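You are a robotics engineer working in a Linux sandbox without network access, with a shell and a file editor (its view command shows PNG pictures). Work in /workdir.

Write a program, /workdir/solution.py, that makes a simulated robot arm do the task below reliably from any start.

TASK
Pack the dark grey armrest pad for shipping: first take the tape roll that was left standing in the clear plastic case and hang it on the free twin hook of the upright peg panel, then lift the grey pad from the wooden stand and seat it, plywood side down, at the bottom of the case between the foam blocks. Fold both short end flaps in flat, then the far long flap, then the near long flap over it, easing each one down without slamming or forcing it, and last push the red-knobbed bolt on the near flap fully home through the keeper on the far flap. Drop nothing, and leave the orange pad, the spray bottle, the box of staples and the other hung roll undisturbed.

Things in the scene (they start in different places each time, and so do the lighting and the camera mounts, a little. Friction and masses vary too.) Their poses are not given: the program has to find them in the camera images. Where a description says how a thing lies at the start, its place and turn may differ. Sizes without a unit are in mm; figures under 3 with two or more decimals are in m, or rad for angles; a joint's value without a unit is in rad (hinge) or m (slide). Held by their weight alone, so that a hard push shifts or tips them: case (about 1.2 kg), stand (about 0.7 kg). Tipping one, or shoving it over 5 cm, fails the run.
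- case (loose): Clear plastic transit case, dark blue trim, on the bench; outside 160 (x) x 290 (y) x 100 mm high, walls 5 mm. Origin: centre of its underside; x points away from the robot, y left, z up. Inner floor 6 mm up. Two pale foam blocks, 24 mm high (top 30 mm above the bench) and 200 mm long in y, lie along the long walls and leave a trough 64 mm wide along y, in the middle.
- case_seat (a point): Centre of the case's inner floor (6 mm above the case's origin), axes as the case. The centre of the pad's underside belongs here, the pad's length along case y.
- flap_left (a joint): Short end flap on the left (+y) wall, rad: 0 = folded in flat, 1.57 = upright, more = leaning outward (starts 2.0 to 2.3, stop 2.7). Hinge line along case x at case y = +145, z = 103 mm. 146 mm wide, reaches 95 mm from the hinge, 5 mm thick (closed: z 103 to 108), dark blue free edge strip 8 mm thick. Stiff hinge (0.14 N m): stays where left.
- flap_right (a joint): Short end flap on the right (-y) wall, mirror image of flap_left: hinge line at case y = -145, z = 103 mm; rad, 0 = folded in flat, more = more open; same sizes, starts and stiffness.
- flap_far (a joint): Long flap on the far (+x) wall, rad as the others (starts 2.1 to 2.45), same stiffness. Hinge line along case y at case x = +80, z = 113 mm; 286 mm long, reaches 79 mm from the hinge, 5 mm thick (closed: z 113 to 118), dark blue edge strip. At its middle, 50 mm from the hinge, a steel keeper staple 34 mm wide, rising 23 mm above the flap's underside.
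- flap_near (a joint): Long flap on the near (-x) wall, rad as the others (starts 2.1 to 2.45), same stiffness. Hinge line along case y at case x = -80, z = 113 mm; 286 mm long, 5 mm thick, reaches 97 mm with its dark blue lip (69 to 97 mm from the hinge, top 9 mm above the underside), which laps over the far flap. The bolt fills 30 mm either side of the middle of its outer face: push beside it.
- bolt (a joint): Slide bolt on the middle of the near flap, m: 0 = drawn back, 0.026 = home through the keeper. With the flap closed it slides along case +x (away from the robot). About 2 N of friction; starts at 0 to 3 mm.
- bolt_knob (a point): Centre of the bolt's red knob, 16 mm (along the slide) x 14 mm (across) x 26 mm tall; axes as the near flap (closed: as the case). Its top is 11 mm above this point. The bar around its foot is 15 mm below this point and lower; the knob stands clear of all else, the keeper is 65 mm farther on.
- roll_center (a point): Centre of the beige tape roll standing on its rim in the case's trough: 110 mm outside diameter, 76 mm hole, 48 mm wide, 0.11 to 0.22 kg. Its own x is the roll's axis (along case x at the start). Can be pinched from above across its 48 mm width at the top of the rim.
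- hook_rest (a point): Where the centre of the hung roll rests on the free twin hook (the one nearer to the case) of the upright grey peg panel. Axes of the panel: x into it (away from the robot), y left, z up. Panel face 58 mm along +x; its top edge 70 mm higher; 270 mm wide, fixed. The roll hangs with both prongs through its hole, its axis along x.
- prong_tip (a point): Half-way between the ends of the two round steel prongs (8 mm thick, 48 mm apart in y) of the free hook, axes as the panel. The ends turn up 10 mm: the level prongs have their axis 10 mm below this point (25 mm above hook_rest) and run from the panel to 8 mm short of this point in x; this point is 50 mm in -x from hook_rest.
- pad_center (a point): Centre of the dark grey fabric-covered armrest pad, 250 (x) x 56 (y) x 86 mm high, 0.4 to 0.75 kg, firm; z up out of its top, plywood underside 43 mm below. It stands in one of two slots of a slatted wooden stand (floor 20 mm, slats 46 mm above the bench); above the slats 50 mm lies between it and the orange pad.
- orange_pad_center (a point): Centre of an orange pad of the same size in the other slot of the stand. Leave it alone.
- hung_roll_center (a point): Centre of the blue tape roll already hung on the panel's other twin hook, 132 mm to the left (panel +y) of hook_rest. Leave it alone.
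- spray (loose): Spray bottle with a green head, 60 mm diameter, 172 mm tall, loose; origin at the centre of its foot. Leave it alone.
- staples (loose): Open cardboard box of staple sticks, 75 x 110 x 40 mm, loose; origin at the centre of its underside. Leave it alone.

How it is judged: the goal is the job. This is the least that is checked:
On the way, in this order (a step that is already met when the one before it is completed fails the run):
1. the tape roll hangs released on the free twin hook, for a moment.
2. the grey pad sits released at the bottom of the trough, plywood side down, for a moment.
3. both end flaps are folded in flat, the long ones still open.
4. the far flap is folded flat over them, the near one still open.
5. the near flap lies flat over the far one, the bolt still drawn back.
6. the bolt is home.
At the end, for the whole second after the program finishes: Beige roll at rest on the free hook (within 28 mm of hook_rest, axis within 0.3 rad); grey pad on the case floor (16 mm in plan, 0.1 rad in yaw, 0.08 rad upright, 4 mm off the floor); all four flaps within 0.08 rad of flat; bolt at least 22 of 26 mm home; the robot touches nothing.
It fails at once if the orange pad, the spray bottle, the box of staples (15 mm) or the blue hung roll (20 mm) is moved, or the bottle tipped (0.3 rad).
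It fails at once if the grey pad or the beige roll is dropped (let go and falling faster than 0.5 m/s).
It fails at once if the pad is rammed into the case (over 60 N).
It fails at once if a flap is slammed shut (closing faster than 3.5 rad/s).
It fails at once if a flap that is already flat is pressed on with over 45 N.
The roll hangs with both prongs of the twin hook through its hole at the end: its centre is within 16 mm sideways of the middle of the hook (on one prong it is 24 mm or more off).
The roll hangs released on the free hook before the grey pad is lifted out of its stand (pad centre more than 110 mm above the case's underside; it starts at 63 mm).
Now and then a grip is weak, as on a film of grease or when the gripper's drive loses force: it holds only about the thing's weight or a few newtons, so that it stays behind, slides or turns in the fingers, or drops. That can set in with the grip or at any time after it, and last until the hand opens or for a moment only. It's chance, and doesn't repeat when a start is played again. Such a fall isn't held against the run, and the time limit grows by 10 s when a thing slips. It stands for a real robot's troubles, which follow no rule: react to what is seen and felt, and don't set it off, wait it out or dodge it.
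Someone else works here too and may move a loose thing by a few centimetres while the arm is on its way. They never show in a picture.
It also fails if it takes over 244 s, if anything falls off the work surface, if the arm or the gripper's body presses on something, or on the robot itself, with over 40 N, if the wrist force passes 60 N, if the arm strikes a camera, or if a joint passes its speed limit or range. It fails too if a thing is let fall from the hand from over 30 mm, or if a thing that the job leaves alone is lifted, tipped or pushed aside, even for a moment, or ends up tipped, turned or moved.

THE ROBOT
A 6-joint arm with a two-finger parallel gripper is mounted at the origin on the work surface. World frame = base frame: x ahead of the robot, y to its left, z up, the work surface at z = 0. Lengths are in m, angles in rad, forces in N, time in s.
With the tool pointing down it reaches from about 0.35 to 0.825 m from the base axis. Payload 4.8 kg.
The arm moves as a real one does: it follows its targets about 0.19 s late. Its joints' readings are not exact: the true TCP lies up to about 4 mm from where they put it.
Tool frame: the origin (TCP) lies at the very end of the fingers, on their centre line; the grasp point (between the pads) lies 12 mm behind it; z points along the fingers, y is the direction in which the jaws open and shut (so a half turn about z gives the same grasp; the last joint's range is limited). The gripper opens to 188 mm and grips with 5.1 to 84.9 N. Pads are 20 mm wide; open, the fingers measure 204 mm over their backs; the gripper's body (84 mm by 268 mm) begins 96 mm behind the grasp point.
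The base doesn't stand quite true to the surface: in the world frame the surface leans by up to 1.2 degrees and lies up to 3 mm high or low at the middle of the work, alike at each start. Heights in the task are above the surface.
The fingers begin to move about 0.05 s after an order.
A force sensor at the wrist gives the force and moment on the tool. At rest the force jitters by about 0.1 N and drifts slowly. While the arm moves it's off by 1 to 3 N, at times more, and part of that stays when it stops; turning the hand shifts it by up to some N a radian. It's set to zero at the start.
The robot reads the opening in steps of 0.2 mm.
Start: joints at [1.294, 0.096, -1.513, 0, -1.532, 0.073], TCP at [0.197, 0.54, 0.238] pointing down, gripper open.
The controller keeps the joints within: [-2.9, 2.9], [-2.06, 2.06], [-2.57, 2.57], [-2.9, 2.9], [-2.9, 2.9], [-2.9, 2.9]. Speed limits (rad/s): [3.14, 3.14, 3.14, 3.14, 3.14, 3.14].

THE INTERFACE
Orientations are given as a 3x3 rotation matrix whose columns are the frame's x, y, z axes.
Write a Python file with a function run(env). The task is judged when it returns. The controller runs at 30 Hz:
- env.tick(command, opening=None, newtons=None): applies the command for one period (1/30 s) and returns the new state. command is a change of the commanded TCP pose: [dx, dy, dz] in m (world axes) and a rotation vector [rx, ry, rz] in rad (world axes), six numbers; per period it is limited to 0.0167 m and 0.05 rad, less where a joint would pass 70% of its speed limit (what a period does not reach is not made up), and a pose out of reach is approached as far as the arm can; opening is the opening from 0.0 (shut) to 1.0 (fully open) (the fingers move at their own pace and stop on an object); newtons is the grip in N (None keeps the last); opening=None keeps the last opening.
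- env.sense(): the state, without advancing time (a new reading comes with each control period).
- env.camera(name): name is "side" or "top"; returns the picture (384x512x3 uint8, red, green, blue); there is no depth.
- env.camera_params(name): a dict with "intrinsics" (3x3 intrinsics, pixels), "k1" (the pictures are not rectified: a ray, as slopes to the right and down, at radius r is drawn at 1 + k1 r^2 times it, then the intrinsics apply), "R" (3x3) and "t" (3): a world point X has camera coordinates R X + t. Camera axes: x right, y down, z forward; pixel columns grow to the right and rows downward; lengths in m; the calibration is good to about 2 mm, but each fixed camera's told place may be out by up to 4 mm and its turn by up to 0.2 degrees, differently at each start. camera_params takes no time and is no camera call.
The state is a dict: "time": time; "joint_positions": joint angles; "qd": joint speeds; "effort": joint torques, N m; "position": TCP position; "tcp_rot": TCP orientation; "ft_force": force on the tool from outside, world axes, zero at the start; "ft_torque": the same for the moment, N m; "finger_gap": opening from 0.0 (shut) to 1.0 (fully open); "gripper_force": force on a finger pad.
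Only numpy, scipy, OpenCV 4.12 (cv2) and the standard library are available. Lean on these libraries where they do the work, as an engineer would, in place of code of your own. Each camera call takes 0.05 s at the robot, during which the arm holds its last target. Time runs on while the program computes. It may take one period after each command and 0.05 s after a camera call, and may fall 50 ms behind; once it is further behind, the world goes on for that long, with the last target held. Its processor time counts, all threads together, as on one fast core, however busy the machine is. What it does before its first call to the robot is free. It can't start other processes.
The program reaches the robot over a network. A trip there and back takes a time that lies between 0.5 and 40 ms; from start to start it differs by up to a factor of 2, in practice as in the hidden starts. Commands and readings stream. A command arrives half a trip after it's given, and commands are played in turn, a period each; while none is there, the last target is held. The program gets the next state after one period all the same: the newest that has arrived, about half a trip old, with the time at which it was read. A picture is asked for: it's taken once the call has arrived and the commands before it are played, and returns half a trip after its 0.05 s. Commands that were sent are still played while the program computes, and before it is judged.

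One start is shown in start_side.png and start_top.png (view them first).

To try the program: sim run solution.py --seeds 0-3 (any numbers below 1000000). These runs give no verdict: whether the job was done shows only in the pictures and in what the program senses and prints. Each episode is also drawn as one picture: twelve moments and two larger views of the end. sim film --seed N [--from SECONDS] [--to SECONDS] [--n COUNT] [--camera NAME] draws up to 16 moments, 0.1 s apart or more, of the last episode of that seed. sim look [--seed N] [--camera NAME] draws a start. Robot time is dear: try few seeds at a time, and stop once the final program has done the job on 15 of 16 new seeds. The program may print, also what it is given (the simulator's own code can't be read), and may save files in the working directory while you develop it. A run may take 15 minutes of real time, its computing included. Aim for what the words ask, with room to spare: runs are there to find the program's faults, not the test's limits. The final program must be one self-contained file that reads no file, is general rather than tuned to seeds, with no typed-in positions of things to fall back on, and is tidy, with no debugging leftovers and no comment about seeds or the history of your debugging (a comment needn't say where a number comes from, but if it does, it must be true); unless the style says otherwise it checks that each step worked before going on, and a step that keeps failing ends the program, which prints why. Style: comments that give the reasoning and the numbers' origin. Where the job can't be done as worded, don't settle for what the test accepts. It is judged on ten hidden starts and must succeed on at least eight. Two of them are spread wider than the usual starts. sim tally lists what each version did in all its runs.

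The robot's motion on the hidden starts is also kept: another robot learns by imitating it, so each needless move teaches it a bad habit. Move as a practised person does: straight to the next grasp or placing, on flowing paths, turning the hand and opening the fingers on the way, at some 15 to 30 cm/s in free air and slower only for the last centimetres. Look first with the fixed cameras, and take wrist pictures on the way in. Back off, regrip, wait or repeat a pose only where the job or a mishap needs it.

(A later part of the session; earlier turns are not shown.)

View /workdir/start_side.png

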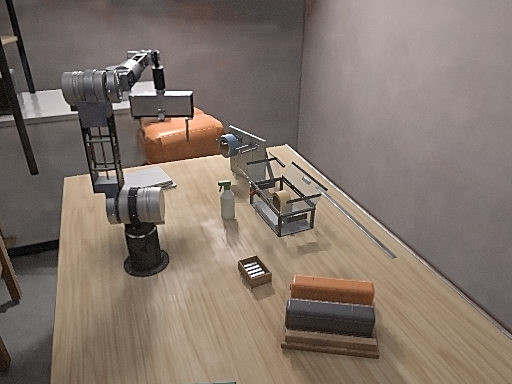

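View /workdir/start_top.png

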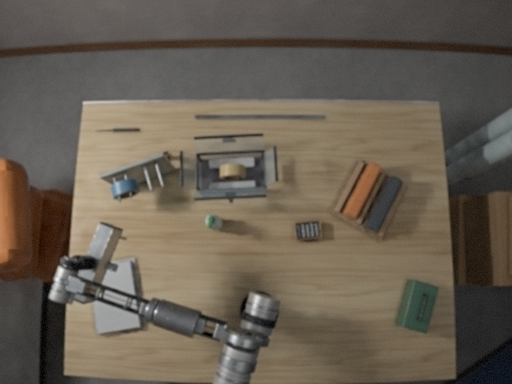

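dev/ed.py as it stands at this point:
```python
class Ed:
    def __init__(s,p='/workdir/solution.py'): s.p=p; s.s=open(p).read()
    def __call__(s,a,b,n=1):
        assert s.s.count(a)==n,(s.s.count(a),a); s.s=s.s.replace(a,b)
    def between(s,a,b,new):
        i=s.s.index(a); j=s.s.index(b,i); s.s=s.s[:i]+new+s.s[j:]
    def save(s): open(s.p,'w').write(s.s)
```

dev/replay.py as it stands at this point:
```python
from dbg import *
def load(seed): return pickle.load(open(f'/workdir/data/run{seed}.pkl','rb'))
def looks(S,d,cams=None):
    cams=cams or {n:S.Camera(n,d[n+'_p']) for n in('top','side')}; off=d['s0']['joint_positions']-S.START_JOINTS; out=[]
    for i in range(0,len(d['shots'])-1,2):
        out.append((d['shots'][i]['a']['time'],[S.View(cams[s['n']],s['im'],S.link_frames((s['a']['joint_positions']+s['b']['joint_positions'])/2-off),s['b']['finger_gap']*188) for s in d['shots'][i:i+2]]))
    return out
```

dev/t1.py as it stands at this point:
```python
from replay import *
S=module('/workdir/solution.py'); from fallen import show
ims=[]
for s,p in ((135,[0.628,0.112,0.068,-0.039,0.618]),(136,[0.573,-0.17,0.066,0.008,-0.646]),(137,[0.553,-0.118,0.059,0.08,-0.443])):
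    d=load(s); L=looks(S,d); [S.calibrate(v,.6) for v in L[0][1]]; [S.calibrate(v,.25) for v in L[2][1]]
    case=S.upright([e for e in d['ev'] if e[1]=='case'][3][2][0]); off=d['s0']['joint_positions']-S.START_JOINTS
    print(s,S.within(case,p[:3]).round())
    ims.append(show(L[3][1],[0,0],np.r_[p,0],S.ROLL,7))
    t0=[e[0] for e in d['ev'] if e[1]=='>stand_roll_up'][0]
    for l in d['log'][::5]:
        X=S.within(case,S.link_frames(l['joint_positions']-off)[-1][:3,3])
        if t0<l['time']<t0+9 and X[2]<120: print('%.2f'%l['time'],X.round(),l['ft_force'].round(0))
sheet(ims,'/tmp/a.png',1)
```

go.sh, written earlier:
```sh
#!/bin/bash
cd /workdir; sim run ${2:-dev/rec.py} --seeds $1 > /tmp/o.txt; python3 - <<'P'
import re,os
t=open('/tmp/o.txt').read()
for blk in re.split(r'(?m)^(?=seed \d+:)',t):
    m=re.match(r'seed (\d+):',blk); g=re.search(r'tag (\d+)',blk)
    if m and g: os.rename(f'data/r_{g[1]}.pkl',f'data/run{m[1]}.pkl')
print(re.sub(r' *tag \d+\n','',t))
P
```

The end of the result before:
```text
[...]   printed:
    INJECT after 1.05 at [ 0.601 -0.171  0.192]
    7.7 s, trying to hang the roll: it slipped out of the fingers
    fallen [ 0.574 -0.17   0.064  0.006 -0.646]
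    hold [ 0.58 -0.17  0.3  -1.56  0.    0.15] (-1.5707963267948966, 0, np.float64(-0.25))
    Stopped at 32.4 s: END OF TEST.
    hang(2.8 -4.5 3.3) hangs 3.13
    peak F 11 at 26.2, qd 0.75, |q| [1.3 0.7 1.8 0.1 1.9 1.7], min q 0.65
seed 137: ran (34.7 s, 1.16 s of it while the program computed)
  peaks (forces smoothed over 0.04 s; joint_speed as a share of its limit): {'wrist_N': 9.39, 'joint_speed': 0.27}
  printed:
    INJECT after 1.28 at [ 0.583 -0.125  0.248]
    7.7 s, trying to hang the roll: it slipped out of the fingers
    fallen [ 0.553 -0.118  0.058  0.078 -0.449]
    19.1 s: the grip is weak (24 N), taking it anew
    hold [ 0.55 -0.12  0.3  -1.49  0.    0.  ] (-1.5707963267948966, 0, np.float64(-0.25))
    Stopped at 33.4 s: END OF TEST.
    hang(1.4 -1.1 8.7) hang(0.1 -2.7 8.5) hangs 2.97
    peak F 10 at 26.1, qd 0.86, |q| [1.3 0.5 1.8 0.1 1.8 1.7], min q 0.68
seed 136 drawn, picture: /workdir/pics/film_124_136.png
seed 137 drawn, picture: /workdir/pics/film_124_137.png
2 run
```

```bash
cd /workdir/dev && python3 - <<'E'
from ed import Ed
e=Ed()
e("            self.take_pad()\n","            self.take_pad(again)\n")
e("    def take_pad(self):","    def take_pad(self, again):")
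e('''        self.pad = pad = self.pad or Thing(GREY_PAD, guess_pad, self.first_views, arm.keep_moving)
''','''        if self.pad is None:
            self.pad = Thing(GREY_PAD, guess_pad, self.look() if again else self.first_views, arm.keep_moving)
        pad = self.pad
''')
e.save()
E
cat > moved.py <<'E'
"""Development: makes the program believe that things stand 3 cm from where they do."""
import sys; sys.path.insert(0,'/workdir/dev')
import numpy as np, rec
S=rec.S
def run(env):
    rng=np.random.default_rng(int(env.camera_params('top')['t'][0]*1e6%1e6))
    def off():
        a=rng.uniform(0,6.28); return np.array([.03*np.cos(a),.03*np.sin(a),0,rng.uniform(-.1,.1)])
    oa=S.Job.approach; n=[0]
    def ap(job,things,route):
        n[0]+=1
        if n[0] in(1,2,3,6):
            d=off(); print('shift',[t.model.name for t in things],(d*1e3).round())
            for t in things: t.p=t.p.copy(); t.p[:4]+=d
        return oa(job,things,route)
    S.Job.approach=ap; rec.run(env)
E
cat grab.py t_static.py; cd ..; dev/go.sh 140,141 dev/moved.py
```

```text
import numpy as np, pickle, time, os
def run(env):
    out={}
    s=env.sense()
    for n in ("top","side"):
        out[n]=[env.camera(n) for _ in range(3)]
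        out[n+"_p"]=env.camera_params(n)
    out["s"]=s
    tag="%d"%(time.time()*1e6%1e12)
    print("tag",tag)
    pickle.dump(out,open("/workdir/data/g_%s.pkl"%tag,"wb"))
from dbg import *
S=module('/workdir/solution.py'); rec=hook(S); acc={}; I={}; seeds=range(*map(int,sys.argv[1].split('-'))); H=[];Z=[]; no=lambda:None
for s in seeds:
    vs=static(S,s); print(s,end=' '); t=time.time()
    def done(k,size,Z=4):
        resid(rec,acc,k); I.setdefault(k,[]).append(np.hstack([draw(S,rec,v,Z,size) for v in vs])); rec.clear()
    h=[S.calibrate(v,0.5) for v in vs]; done('hand',(110,90)); H.append(np.r_[h[0][0],h[1][0],h[0][1],h[1][1]])
    def get(m,g,last=None): return S.fit(m.parts,m.marks,g(vs,last,no),m.spread,vs,(3,2,1.5))
    show=lambda k,f:print(k,*(f.p*1e3).round().astype(int),'q%.2f'%f.quality,end=' | ')
    c=get(S.CASE,S.guess_case); done('case',(115,100)); show('C',c)
    k=get(S.HOOK,S.guess_hook); done('hook',(100,80)); show('H',k); Z.append(k.p[2])
    r=get(S.BEIGE_ROLL,S.guess_roll,c.p); done('roll',(50,40),8); print('R',*S.within(S.upright(c.p),r.p[:3]).round().astype(int)[:2],'q%.2f'%r.quality,end=' | ')
    p=get(S.GREY_PAD,S.guess_pad); done('pad',(110,80)); show('P',p)
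    b,sc=S.find_spot(vs,lambda view: np.clip(view.green - 0.04, 0, 0.1), 160,(0.42, 0.15), (0.2, 0.3)); print('B',*S.within(S.upright(k.p),b).round().astype(int)[:2],'%.2f'%sc)
print(np.mean(H,0),np.std(H,0),np.min(H,0),'hookz',np.mean(Z),np.std(Z))
if len(sys.argv)>2: report(acc)
for k,v in I.items(): sheet(v[:10],f'/tmp/{k}.png')
seed 140: ran (51.76 s)
  peaks (forces smoothed over 0.04 s; joint_speed as a share of its limit): {'wrist_N': 38.62, 'joint_speed': 0.28}
  printed:
    shift ['case', 'beige roll'] [-17.  25.   0.  -4.]
    3.6 MOVED case 30.0
    3.7 MOVED beige roll 29.8
    9.7 s, trying to hang the roll: the hand ran into something
    shift ['grey pad'] [ 12. -27.   0. -52.]
    17.9 MOVED grey pad 30.4
    21.7 MOVED case 18.7
    shift ['case'] [-30.   5.   0.  96.]
    24.6 MOVED case 32.2
    38.9 s, trying to fold the left flap: the fingers stopped -7 mm from where the flap lies flat
    shift ['case'] [  1. -30.   0.  75.]
    42.7 MOVED case 30.1
    44.6 s, trying to fold the left flap: the hand ran into something
    45.9 s, trying to fold the left flap: the hand ran into something
    50.4 s, trying to fold the left flap: the hand ran into something
    Stopped at 50.4 s: could not fold the left flap in 4 tries; the last time the hand ran into something.
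    hang(0.2 -0.8 0.7) hangs 3.16 seat(0.3 -0.3 -0.5) z107.5
    peak F 24 at 9.7, qd 0.77, |q| [1.3 0.5 1.7 0.  1.7 1.7], min q 0.75
seed 141: ran (53.73 s, 0.07 s of it while the program computed)
  peaks (forces smoothed over 0.04 s; joint_speed as a share of its limit): {'wrist_N': 15.84, 'joint_speed': 0.27}
  printed:
    shift ['case', 'beige roll'] [  6.  29.   0. -62.]
    3.8 MOVED case 30.1
    3.9 MOVED beige roll 32.3
    shift ['grey pad'] [ 23. -19.   0.  85.]
    16.9 MOVED grey pad 31.3
    shift ['case'] [-22.  20.   0.  31.]
    23.7 MOVED case 30.0
    shift ['case'] [ -7. -29.   0. -84.]
    38.8 MOVED case 29.4
    Packed in 52.4 s.
    hang(1.5 -3.4 1.6) hangs 2.86 seat(0.3 -0.4 -0.6) z107.5 z107.5 z117.6 z121.6 shoo(-25.3 0.3 142.7)
    peak F 16 at 37.5, qd 0.83, |q| [1.3 0.7 2.  0.  1.7 1.8], min q 0.71
seed 140 drawn, picture: /workdir/pics/film_126_140.png
seed 141 drawn, picture: /workdir/pics/film_126_141.png
2 run
```

```bash
cd /workdir; sim film --seed 140 --from 8.4 --to 10.6 --n 6 --camera top; cd dev; python3 plot.py 140 5 50
```

View /workdir/pics/film_126_140.png

View /tmp/plot.png

```text
picture: /workdir/pics/part_4_140.png
0.1 calibrate [0. 0.] 0.00
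0.1 calibrate [0. 0.] 0.00
0.3 case 585.8 49.9 -0.0 -68.8 1975.1 2103.9 2399.4 2253.8 q0.91
0.4 hook 626.0 315.3 174.5 313.7 -2.5 q0.92
0.5 beige roll 586.9 57.9 61.0 -84.1 q0.77
0.5 >take_roll False
3.6 case 586.1 50.1 -0.0 -69.2 1964.3 2100.8 2398.5 2260.1 q0.93
3.6 case 584.1 77.2 -0.0 -104.7 1944.7 2133.4 2404.1 2256.8 q0.36
3.7 beige roll 585.8 57.6 61.0 -68.3 q0.82
3.7 beige roll 565.8 77.3 61.0 -87.0 q0.13
4.8 case 586.0 49.5 -0.0 -68.5 1966.7 2099.2 2398.6 2259.7 q0.92
4.9 case 586.0 49.5 -0.0 -68.5 1966.8 2099.2 2398.6 2259.7 q0.92
5.0 beige roll 586.8 57.0 61.0 -67.6 q0.78
5.0 beige roll 586.4 57.0 61.0 -66.5 q0.74
7.2 calibrate [0. 0.] 0.00
7.2 calibrate [0. 0.] 0.00
7.3 case 584.8 50.2 -0.0 -68.9 1961.9 2100.9 2402.1 2257.9 q0.93
7.3 hook 625.6 316.4 173.8 313.5 -2.7 q0.92
7.3 beige roll 584.8 58.4 61.0 -67.5 q0.83
7.3 >hang_roll
10.5 >hang_roll
14.3 >take_pad False
14.3 grey pad 521.7 -416.7 63.0 333.3 q0.83
17.9 grey pad 521.7 -416.8 63.0 334.8 q0.84
17.9 grey pad 534.9 -452.1 63.0 320.3 q0.43
18.9 grey pad 522.0 -416.4 63.0 340.2 q0.87
19.0 grey pad 522.0 -416.4 63.0 340.3 q0.87
20.2 grey pad 523.6 -416.9 63.0 327.7 q0.89
20.2 grey pad 523.5 -416.9 63.0 327.9 q0.89
21.6 case 590.5 32.6 -0.0 -107.8 1963.1 2087.8 2398.8 2251.4 q0.79
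21.7 case 590.5 32.8 -0.0 -107.7 1963.1 2088.9 2399.2 2251.4 q0.79
21.7 >seat_pad
24.6 case 591.1 32.9 -0.0 -112.2 1962.7 2091.6 2393.1 2265.0 q0.75
24.6 case 557.7 36.1 -0.0 -80.6 1962.3 2094.0 2399.3 2167.5 q0.34
25.7 case 591.4 32.9 -0.0 -113.0 1961.4 2092.6 2380.0 2268.2 q0.77
25.8 case 591.4 32.9 -0.0 -112.9 1961.4 2092.6 2380.2 2268.0 q0.77
29.0 >fold False 1
30.4 case 590.3 31.5 -0.0 -110.4 1962.7 2096.7 2390.3 2255.1 q0.82
30.4 case 590.4 31.5 -0.0 -110.4 1962.7 2096.7 2390.3 2255.1 q0.82
33.6 >fold False 0
35.3 case 590.6 32.4 -0.0 -108.2 1963.2 0.0 2388.8 2253.1 q0.87
35.4 case 590.6 32.4 -0.0 -108.2 1963.2 0.0 2388.8 2253.1 q0.87
39.6 >fold True 0
42.7 case 590.3 32.0 -0.0 -109.8 2552.8 0.0 2392.6 2250.8 q0.90
42.7 case 586.3 0.7 -0.0 -109.1 2477.7 0.0 2393.6 2249.9 q0.60
43.9 case 589.9 32.6 -0.0 -109.5 2553.5 0.0 2402.6 2246.0 q0.92
43.9 case 589.9 32.6 -0.0 -109.5 2553.5 0.0 2402.6 2246.0 q0.92
45.5 >fold True 0
46.7 >fold True 0
49.5 case 590.2 32.3 -0.0 -109.3 2562.4 0.0 2395.0 2250.5 q0.91
49.5 case 590.2 32.3 -0.0 -109.3 2562.4 0.0 2395.0 2250.5 q0.91
```

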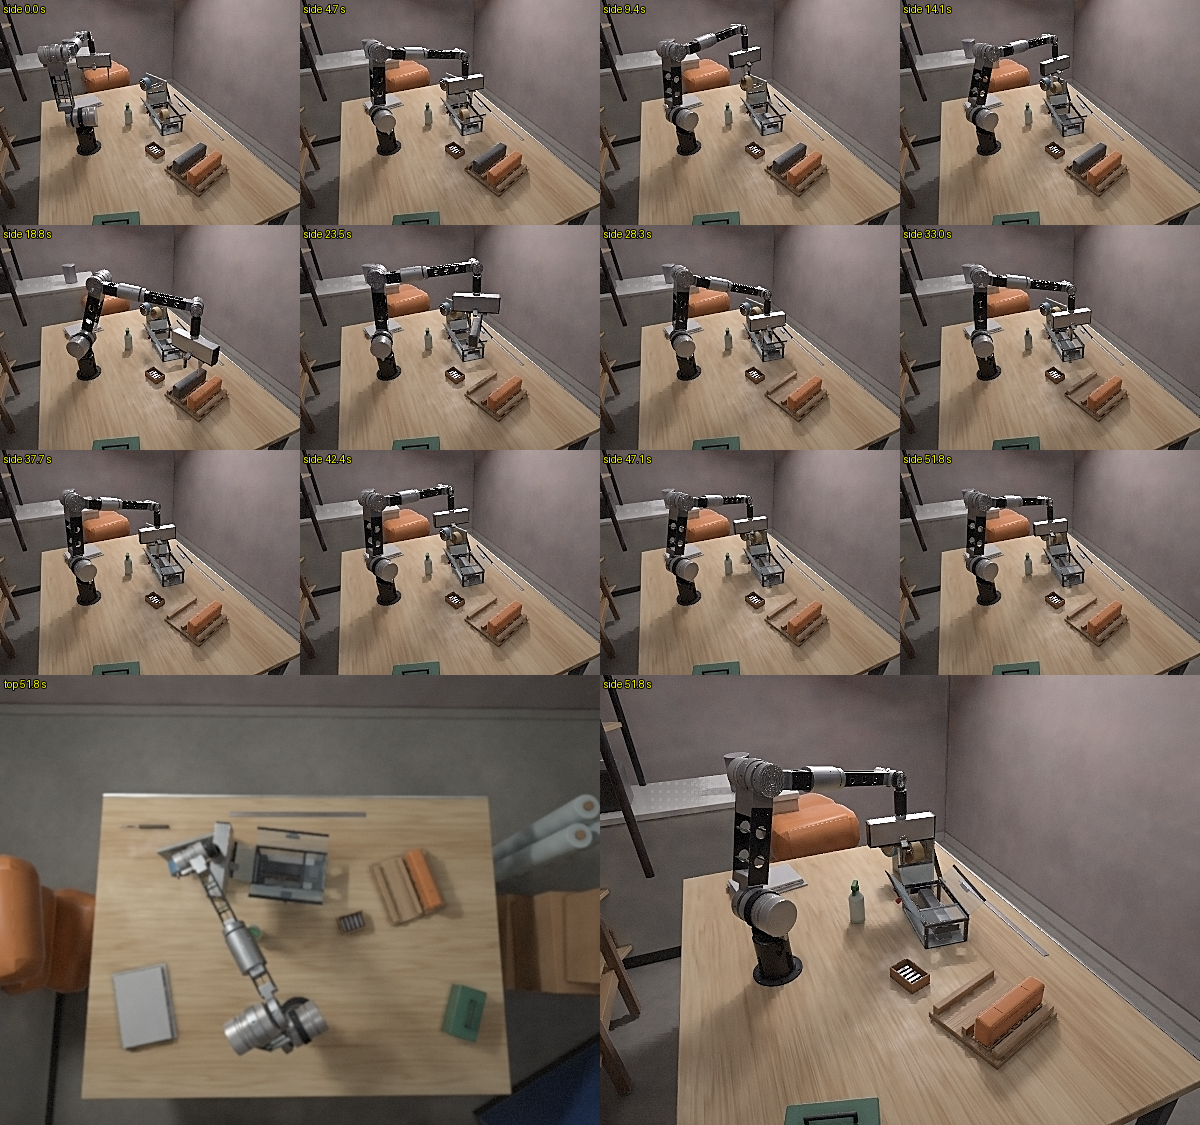

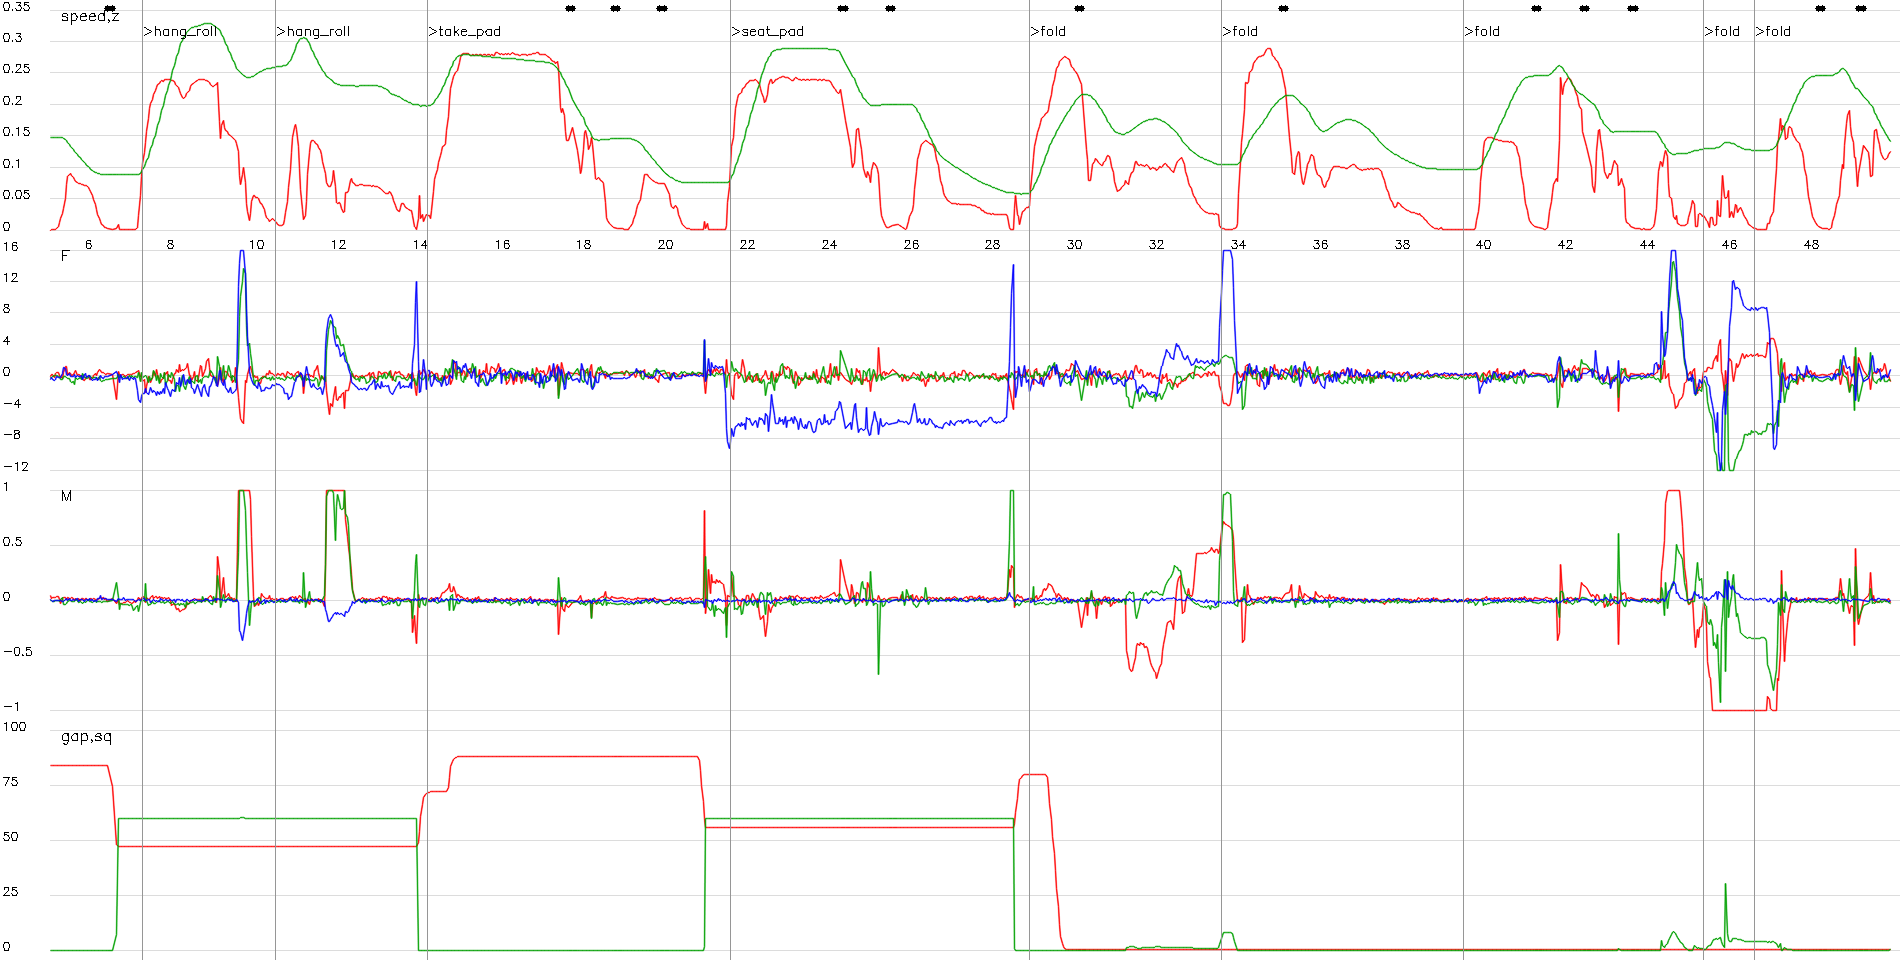

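```bash
cd /workdir; sed -i 's/for _ in range(3)/for _ in range(1)/' dev/grab.py; sim run dev/grab.py --seeds 200-289 > /tmp/g.txt; python3 - <<'P'
import re,os
t=open('/tmp/g.txt').read()
for blk in re.split(r'(?m)^(?=seed \d+:)',t):
    m=re.match(r'seed (\d+):',blk); g=re.search(r'tag (\d+)',blk)
    if m and g: os.rename(f'data/g_{g[1]}.pkl',f'data/s{m[1]}.pkl')
P
tail -2 /tmp/g.txt; cd dev; cat > layouts.py <<'E'
from replay import *
S=module('/workdir/solution.py'); no=lambda:None; out={}
def starts():
    for s in list(range(24))+list(range(200,290)): yield s,static(S,s)
    for s in list(range(30,38))+list(range(100,138))+[140,141]: yield s,looks(S,load(s))[0][1]
for s,vs in starts():
    [S.calibrate(v,.6) for v in vs]
    get=lambda m,g,last=None:S.fit(m.parts,m.marks,g(vs,last,no),m.spread,vs,(3,2,1.5))
    c=get(S.CASE,S.guess_case); k=get(S.HOOK,S.guess_hook); r=get(S.BEIGE_ROLL,S.guess_roll,c.p); p=get(S.GREY_PAD,S.guess_pad); b=S.find_bottle(vs,no)
    out[s]=dict(case=c.p,hook=k.p,roll=r.p,pad=p.p,bottle=b,q=[x.quality for x in(c,k,r,p)])
pickle.dump(out,open('/workdir/data/layouts.pkl','wb'))
for n in('case','hook','pad','bottle','q'):
    A=np.array([o[n] for o in out.values()]); print(n); print(np.percentile(A,[0,3,50,97,100],axis=0))
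for s,o in out.items():
    if min(o['q'])<0.65: print(s,np.round(o['q'],2))
E
python3 layouts.py
```

```text
    tag 226921565217
90 run
case
[[ 0.538 -0.15  -0.    -0.118  1.943  1.968  2.049  2.089]
 [ 0.547 -0.135 -0.    -0.115  1.986  1.985  2.081  2.121]
 [ 0.592 -0.011 -0.    -0.006  2.142  2.118  2.225  2.292]
 [ 0.634  0.103  0.     0.111  2.286  2.262  2.427  2.452]
 [ 0.638  0.122  0.     0.12   2.296  2.271  2.441  2.481]]
hook
[[ 0.4    0.237  0.174  0.095 -0.005]
 [ 0.412  0.265  0.174  0.11  -0.005]
 [ 0.502  0.38   0.175  0.231 -0.004]
 [ 0.619  0.476  0.175  0.382 -0.003]
 [ 0.649  0.493  0.176  0.393 -0.002]]
pad
[[ 0.368 -0.549  0.063 -0.569]
 [ 0.391 -0.531  0.063 -0.438]
 [ 0.476 -0.428  0.063 -0.046]
 [ 0.582 -0.277  0.063  0.373]
 [ 0.613 -0.245  0.063  0.517]]
bottle
[[0.32  0.138 0.   ]
 [0.328 0.146 0.   ]
 [0.368 0.198 0.   ]
 [0.42  0.239 0.   ]
 [0.428 0.25  0.   ]]
q
[[0.805 0.727 0.676 0.534]
 [0.867 0.808 0.699 0.577]
 [0.932 0.909 0.787 0.734]
 [0.967 0.968 0.87  0.911]
 [0.979 0.977 0.903 0.95 ]]
3 [0.93 0.93 0.83 0.61]
11 [0.94 0.89 0.76 0.62]
12 [0.94 0.88 0.77 0.6 ]
13 [0.95 0.91 0.85 0.56]
14 [0.92 0.93 0.87 0.64]
15 [0.94 0.92 0.85 0.57]
16 [0.94 0.96 0.8  0.64]
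210 [0.96 0.89 0.83 0.63]
211 [0.92 0.94 0.78 0.63]
213 [0.91 0.9  0.78 0.63]
223 [0.96 0.91 0.83 0.65]
226 [0.93 0.92 0.79 0.53]
229 [0.91 0.94 0.84 0.62]
240 [0.92 0.92 0.73 0.55]
241 [0.93 0.93 0.71 0.63]
246 [0.92 0.93 0.86 0.58]
248 [0.94 0.93 0.77 0.61]
258 [0.9  0.94 0.74 0.62]
262 [0.94 0.95 0.76 0.65]
265 [0.95 0.92 0.79 0.58]
281 [0.94 0.87 0.74 0.59]
288 [0.91 0.89 0.8  0.6 ]
35 [0.95 0.94 0.77 0.63]
103 [0.94 0.95 0.76 0.64]
113 [0.89 0.87 0.79 0.56]
114 [0.92 0.94 0.81 0.61]
```

```bash
cd /workdir/dev; cat > clear.py <<'E'
from replay import *
from scipy.spatial import KDTree
S=module('/workdir/solution.py'); from_=pickle.load(open('/workdir/data/layouts.pkl','rb')); grid,row,place,within=S.grid,S.row,S.place,S.within
def flap(c,i,a=None):
    f=S.FLAPS[i]; return place(S.flap_frame(S.upright(c),i,c[4+i] if a is None else a),grid(row(0,f.reach,20),row(-1,1,50)*f.half_length,(0,8)))
def bottle(b):
    g=grid(row(0,6.28,30),row(100,172,15)); r=np.where(g[:,1]<135,30,22); return b+np.c_[r*np.cos(g[:,0]),r*np.sin(g[:,0]),g[:,1]]*1e-3
def cyl(P,T):
    X=within(T,P); d=np.c_[abs(X[:,0])-24,np.hypot(X[:,1],X[:,2])-55]; return (np.linalg.norm(np.maximum(d,0),axis=1)+np.minimum(d.max(1),0)).min()
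def path(P,h,pts):
    return min(cyl(P,S.upright(h)@S.frame((x*1e-3,0,z*1e-3),(0,t,0))) for a,b in zip(pts,pts[1:]) for x,z,t in row(a,b,8))
LOW=[(-100,125,0),(-92,30,0),(-70,30,0),(-4,30,0)]; HIGH=[(-93,125,.35),(-85,57,.35),(-66,47,.35),(-12,46,.35)]; END=[(-4,30,0),(0,0,0)]
if __name__=='__main__':
  for s,o in from_.items():
    c,h=o['case'],o['hook']; L,N,B=flap(c,0),flap(c,3),bottle(o['bottle'])
    v=[path(P,h,p) for P in(L,N,B) for p in(LOW,HIGH)]+[path(L,h,END)]
    if min(v)<15: print(s,'left low/high %.0f %.0f near %.0f %.0f bottle %.0f %.0f | left at rest %.0f'%tuple(v),'left@1.6: %.0f'%path(flap(c,0,1.6),h,LOW),'angle %.2f'%c[4],within(S.upright(c),h[:3]).round()[:2],within(S.upright(h),o['bottle']).round()[:2])
E
python3 clear.py
```

```text
18 left low/high 91 95 near 106 107 bottle -3 19 | left at rest 90 left@1.6: 121 angle 1.98 [-159.  310.] [-126.  -56.]
21 left low/high 182 186 near 200 200 bottle -15 -0 | left at rest 181 left@1.6: 214 angle 2.04 [-222.  383.] [-82. -45.]
202 left low/high 4 23 near 101 111 bottle 104 102 | left at rest 24 left@1.6: 46 angle 2.15 [ 69. 287.] [-247.  -33.]
209 left low/high 49 51 near 63 75 bottle 10 15 | left at rest 46 left@1.6: 86 angle 2.12 [-97. 303.] [-149.   -3.]
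228 left low/high 103 105 near 155 159 bottle -18 5 | left at rest 101 left@1.6: 151 angle 2.19 [-77. 363.] [-109.  -36.]
231 left low/high 91 99 near 127 128 bottle 14 28 | left at rest 88 left@1.6: 127 angle 2.08 [-150.  324.] [-96. -83.]
236 left low/high 103 115 near 50 58 bottle 11 26 | left at rest 98 left@1.6: 105 angle 2.09 [-210.  226.] [-101.  -79.]
249 left low/high 152 153 near 170 173 bottle -6 10 | left at rest 151 left@1.6: 185 angle 2.00 [-163.  379.] [-89. -58.]
264 left low/high 149 151 near 194 197 bottle 7 27 | left at rest 147 left@1.6: 199 angle 2.22 [-129.  403.] [-119.  -73.]
281 left low/high 5 26 near 83 92 bottle 123 120 | left at rest 32 left@1.6: 49 angle 2.19 [ 24. 299.] [-268.   -1.]
31 left low/high 14 33 near 94 104 bottle 97 96 | left at rest 44 left@1.6: 59 angle 2.18 [ 26. 310.] [-238.  -45.]
34 left low/high 87 88 near 119 122 bottle 13 29 | left at rest 85 left@1.6: 124 angle 2.05 [-100.  334.] [-149.  -57.]
113 left low/high 83 85 near 130 133 bottle -11 11 | left at rest 78 left@1.6: 134 angle 2.29 [-99. 344.] [-120.  -43.]
116 left low/high 61 63 near 116 120 bottle 5 15 | left at rest 58 left@1.6: 105 angle 2.14 [-74. 316.] [-144.   20.]
122 left low/high -7 11 near 78 90 bottle 176 176 | left at rest 9 left@1.6: 30 angle 2.12 [ 47. 270.] [-318.  -64.]
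127 left low/high 74 76 near 129 135 bottle -1 17 | left at rest 71 left@1.6: 119 angle 2.14 [-63. 330.] [-104.  -65.]
140 left low/high -10 7 near 60 72 bottle 190 189 | left at rest 17 left@1.6: 18 angle 1.98 [ 22. 268.] [-332.  -58.]
```

```bash
cd /workdir/dev; cat > t1.py <<'E'
from clear import *
from scipy.optimize import minimize
prong=np.vstack([row((58,0,25),(-42,0,25),60),row((-42,0,25),(-50,0,35),10)]); P=np.vstack([prong+(0,y,0) for y in(-24,24)])*1e-3
def margin(x,z,t):
    X=within(S.frame((x*1e-3,0,z*1e-3),(0,t,0)),P); d=np.c_[abs(X[:,0])-24,abs(np.hypot(X[:,1],X[:,2])-46.5)-8.5]
    return (np.linalg.norm(np.maximum(d,0),axis=1)+np.minimum(d.max(1),0)).min()-4
def along(pts): return [round(min(margin(*q) for q in row(a,b,12)),1) for a,b in zip(pts,pts[1:])]
print('low',along(LOW+[(0,10,0)])); print('high',along(HIGH+[(0,10,0)]))
seeds=[18,21,209,228,249,113,116,127,202,281,122,140]; obs=[]
for s in seeds:
    o=from_[s]; X=within(S.upright(o['hook']),np.vstack([flap(o['case'],0),bottle(o['bottle'])])); obs.append(X[(np.linalg.norm(X-(-70,0,30),axis=1)<130)]*1e-3)
room=lambda pts:np.array([path(X,np.zeros(4),pts) for X in obs])
print(room(LOW+[(0,10,0)]).round(),room(HIGH+[(0,10,0)]).round())
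for need in (5,3.5):
    mk=lambda v:[(v[0]-4,125,v[2]),tuple(v[0:3]),tuple(v[3:6]),tuple(v[6:9]),tuple(v[9:12]),(0,10,0)]
    sc=np.tile([1,1,.01],4)
    def f(u):
        p=mk(u*sc); m=np.array([min(margin(*q) for q in row(a,b,8)) for a,b in zip(p,p[1:])])
        return np.log(np.exp(-room(p[:-1])/4).sum())*4+5*(np.maximum(np.array([need+3,need,need,need,need])-m,0)).sum()
    r=minimize(f,np.array([-88,57,35,-66,48,35,-40,40,20,-10,35,0]),method='Nelder-Mead',options=dict(maxfev=900,adaptive=True,initial_simplex=np.array([-88,57,35,-66,48,35,-40,40,20,-10,35,0])+np.vstack([np.zeros(12),6*np.eye(12)])))
    p=mk(r.x*sc); print(need,np.round(p,2).tolist(),along(p),room(p).round())
E
python3 t1.py
```

```text
low [np.float64(16.9), np.float64(9.5), np.float64(9.5), np.float64(5.7)]
high [np.float64(16.6), np.float64(8.2), np.float64(-4.4), np.float64(-4.4)]
[ -3. -15.  10. -18.  -6. -11.   5.  -1.   4.   5.  -7. -10.] [19. -0. 15.  5. 10. 11. 15. 17. 23. 26.  9.  7.]
5 [[-112.9, 125.0, -0.31], [-108.9, 81.59, -0.31], [-52.39, 56.31, 0.76], [-22.97, 29.66, 0.71], [-7.16, 35.43, -0.17], [0.0, 10.0, 0.0]] [np.float64(17.4), np.float64(5.6), np.float64(5.0), np.float64(5.0), np.float64(5.7)] [31.  6. 25. 18. 16. 25. 25. 29. 24. 32.  9. 15.]
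3.5 [[-87.91, 125.0, 0.02], [-83.91, 74.73, 0.02], [-86.2, 70.4, 0.5], [-22.09, 35.6, 0.5], [-3.92, 37.41, -0.16], [0.0, 10.0, 0.0]] [np.float64(6.7), np.float64(6.7), np.float64(3.5), np.float64(3.5), np.float64(4.8)] [32.  7. 28. 15. 17. 23. 28. 27. 24. 32.  9. 15.]
```

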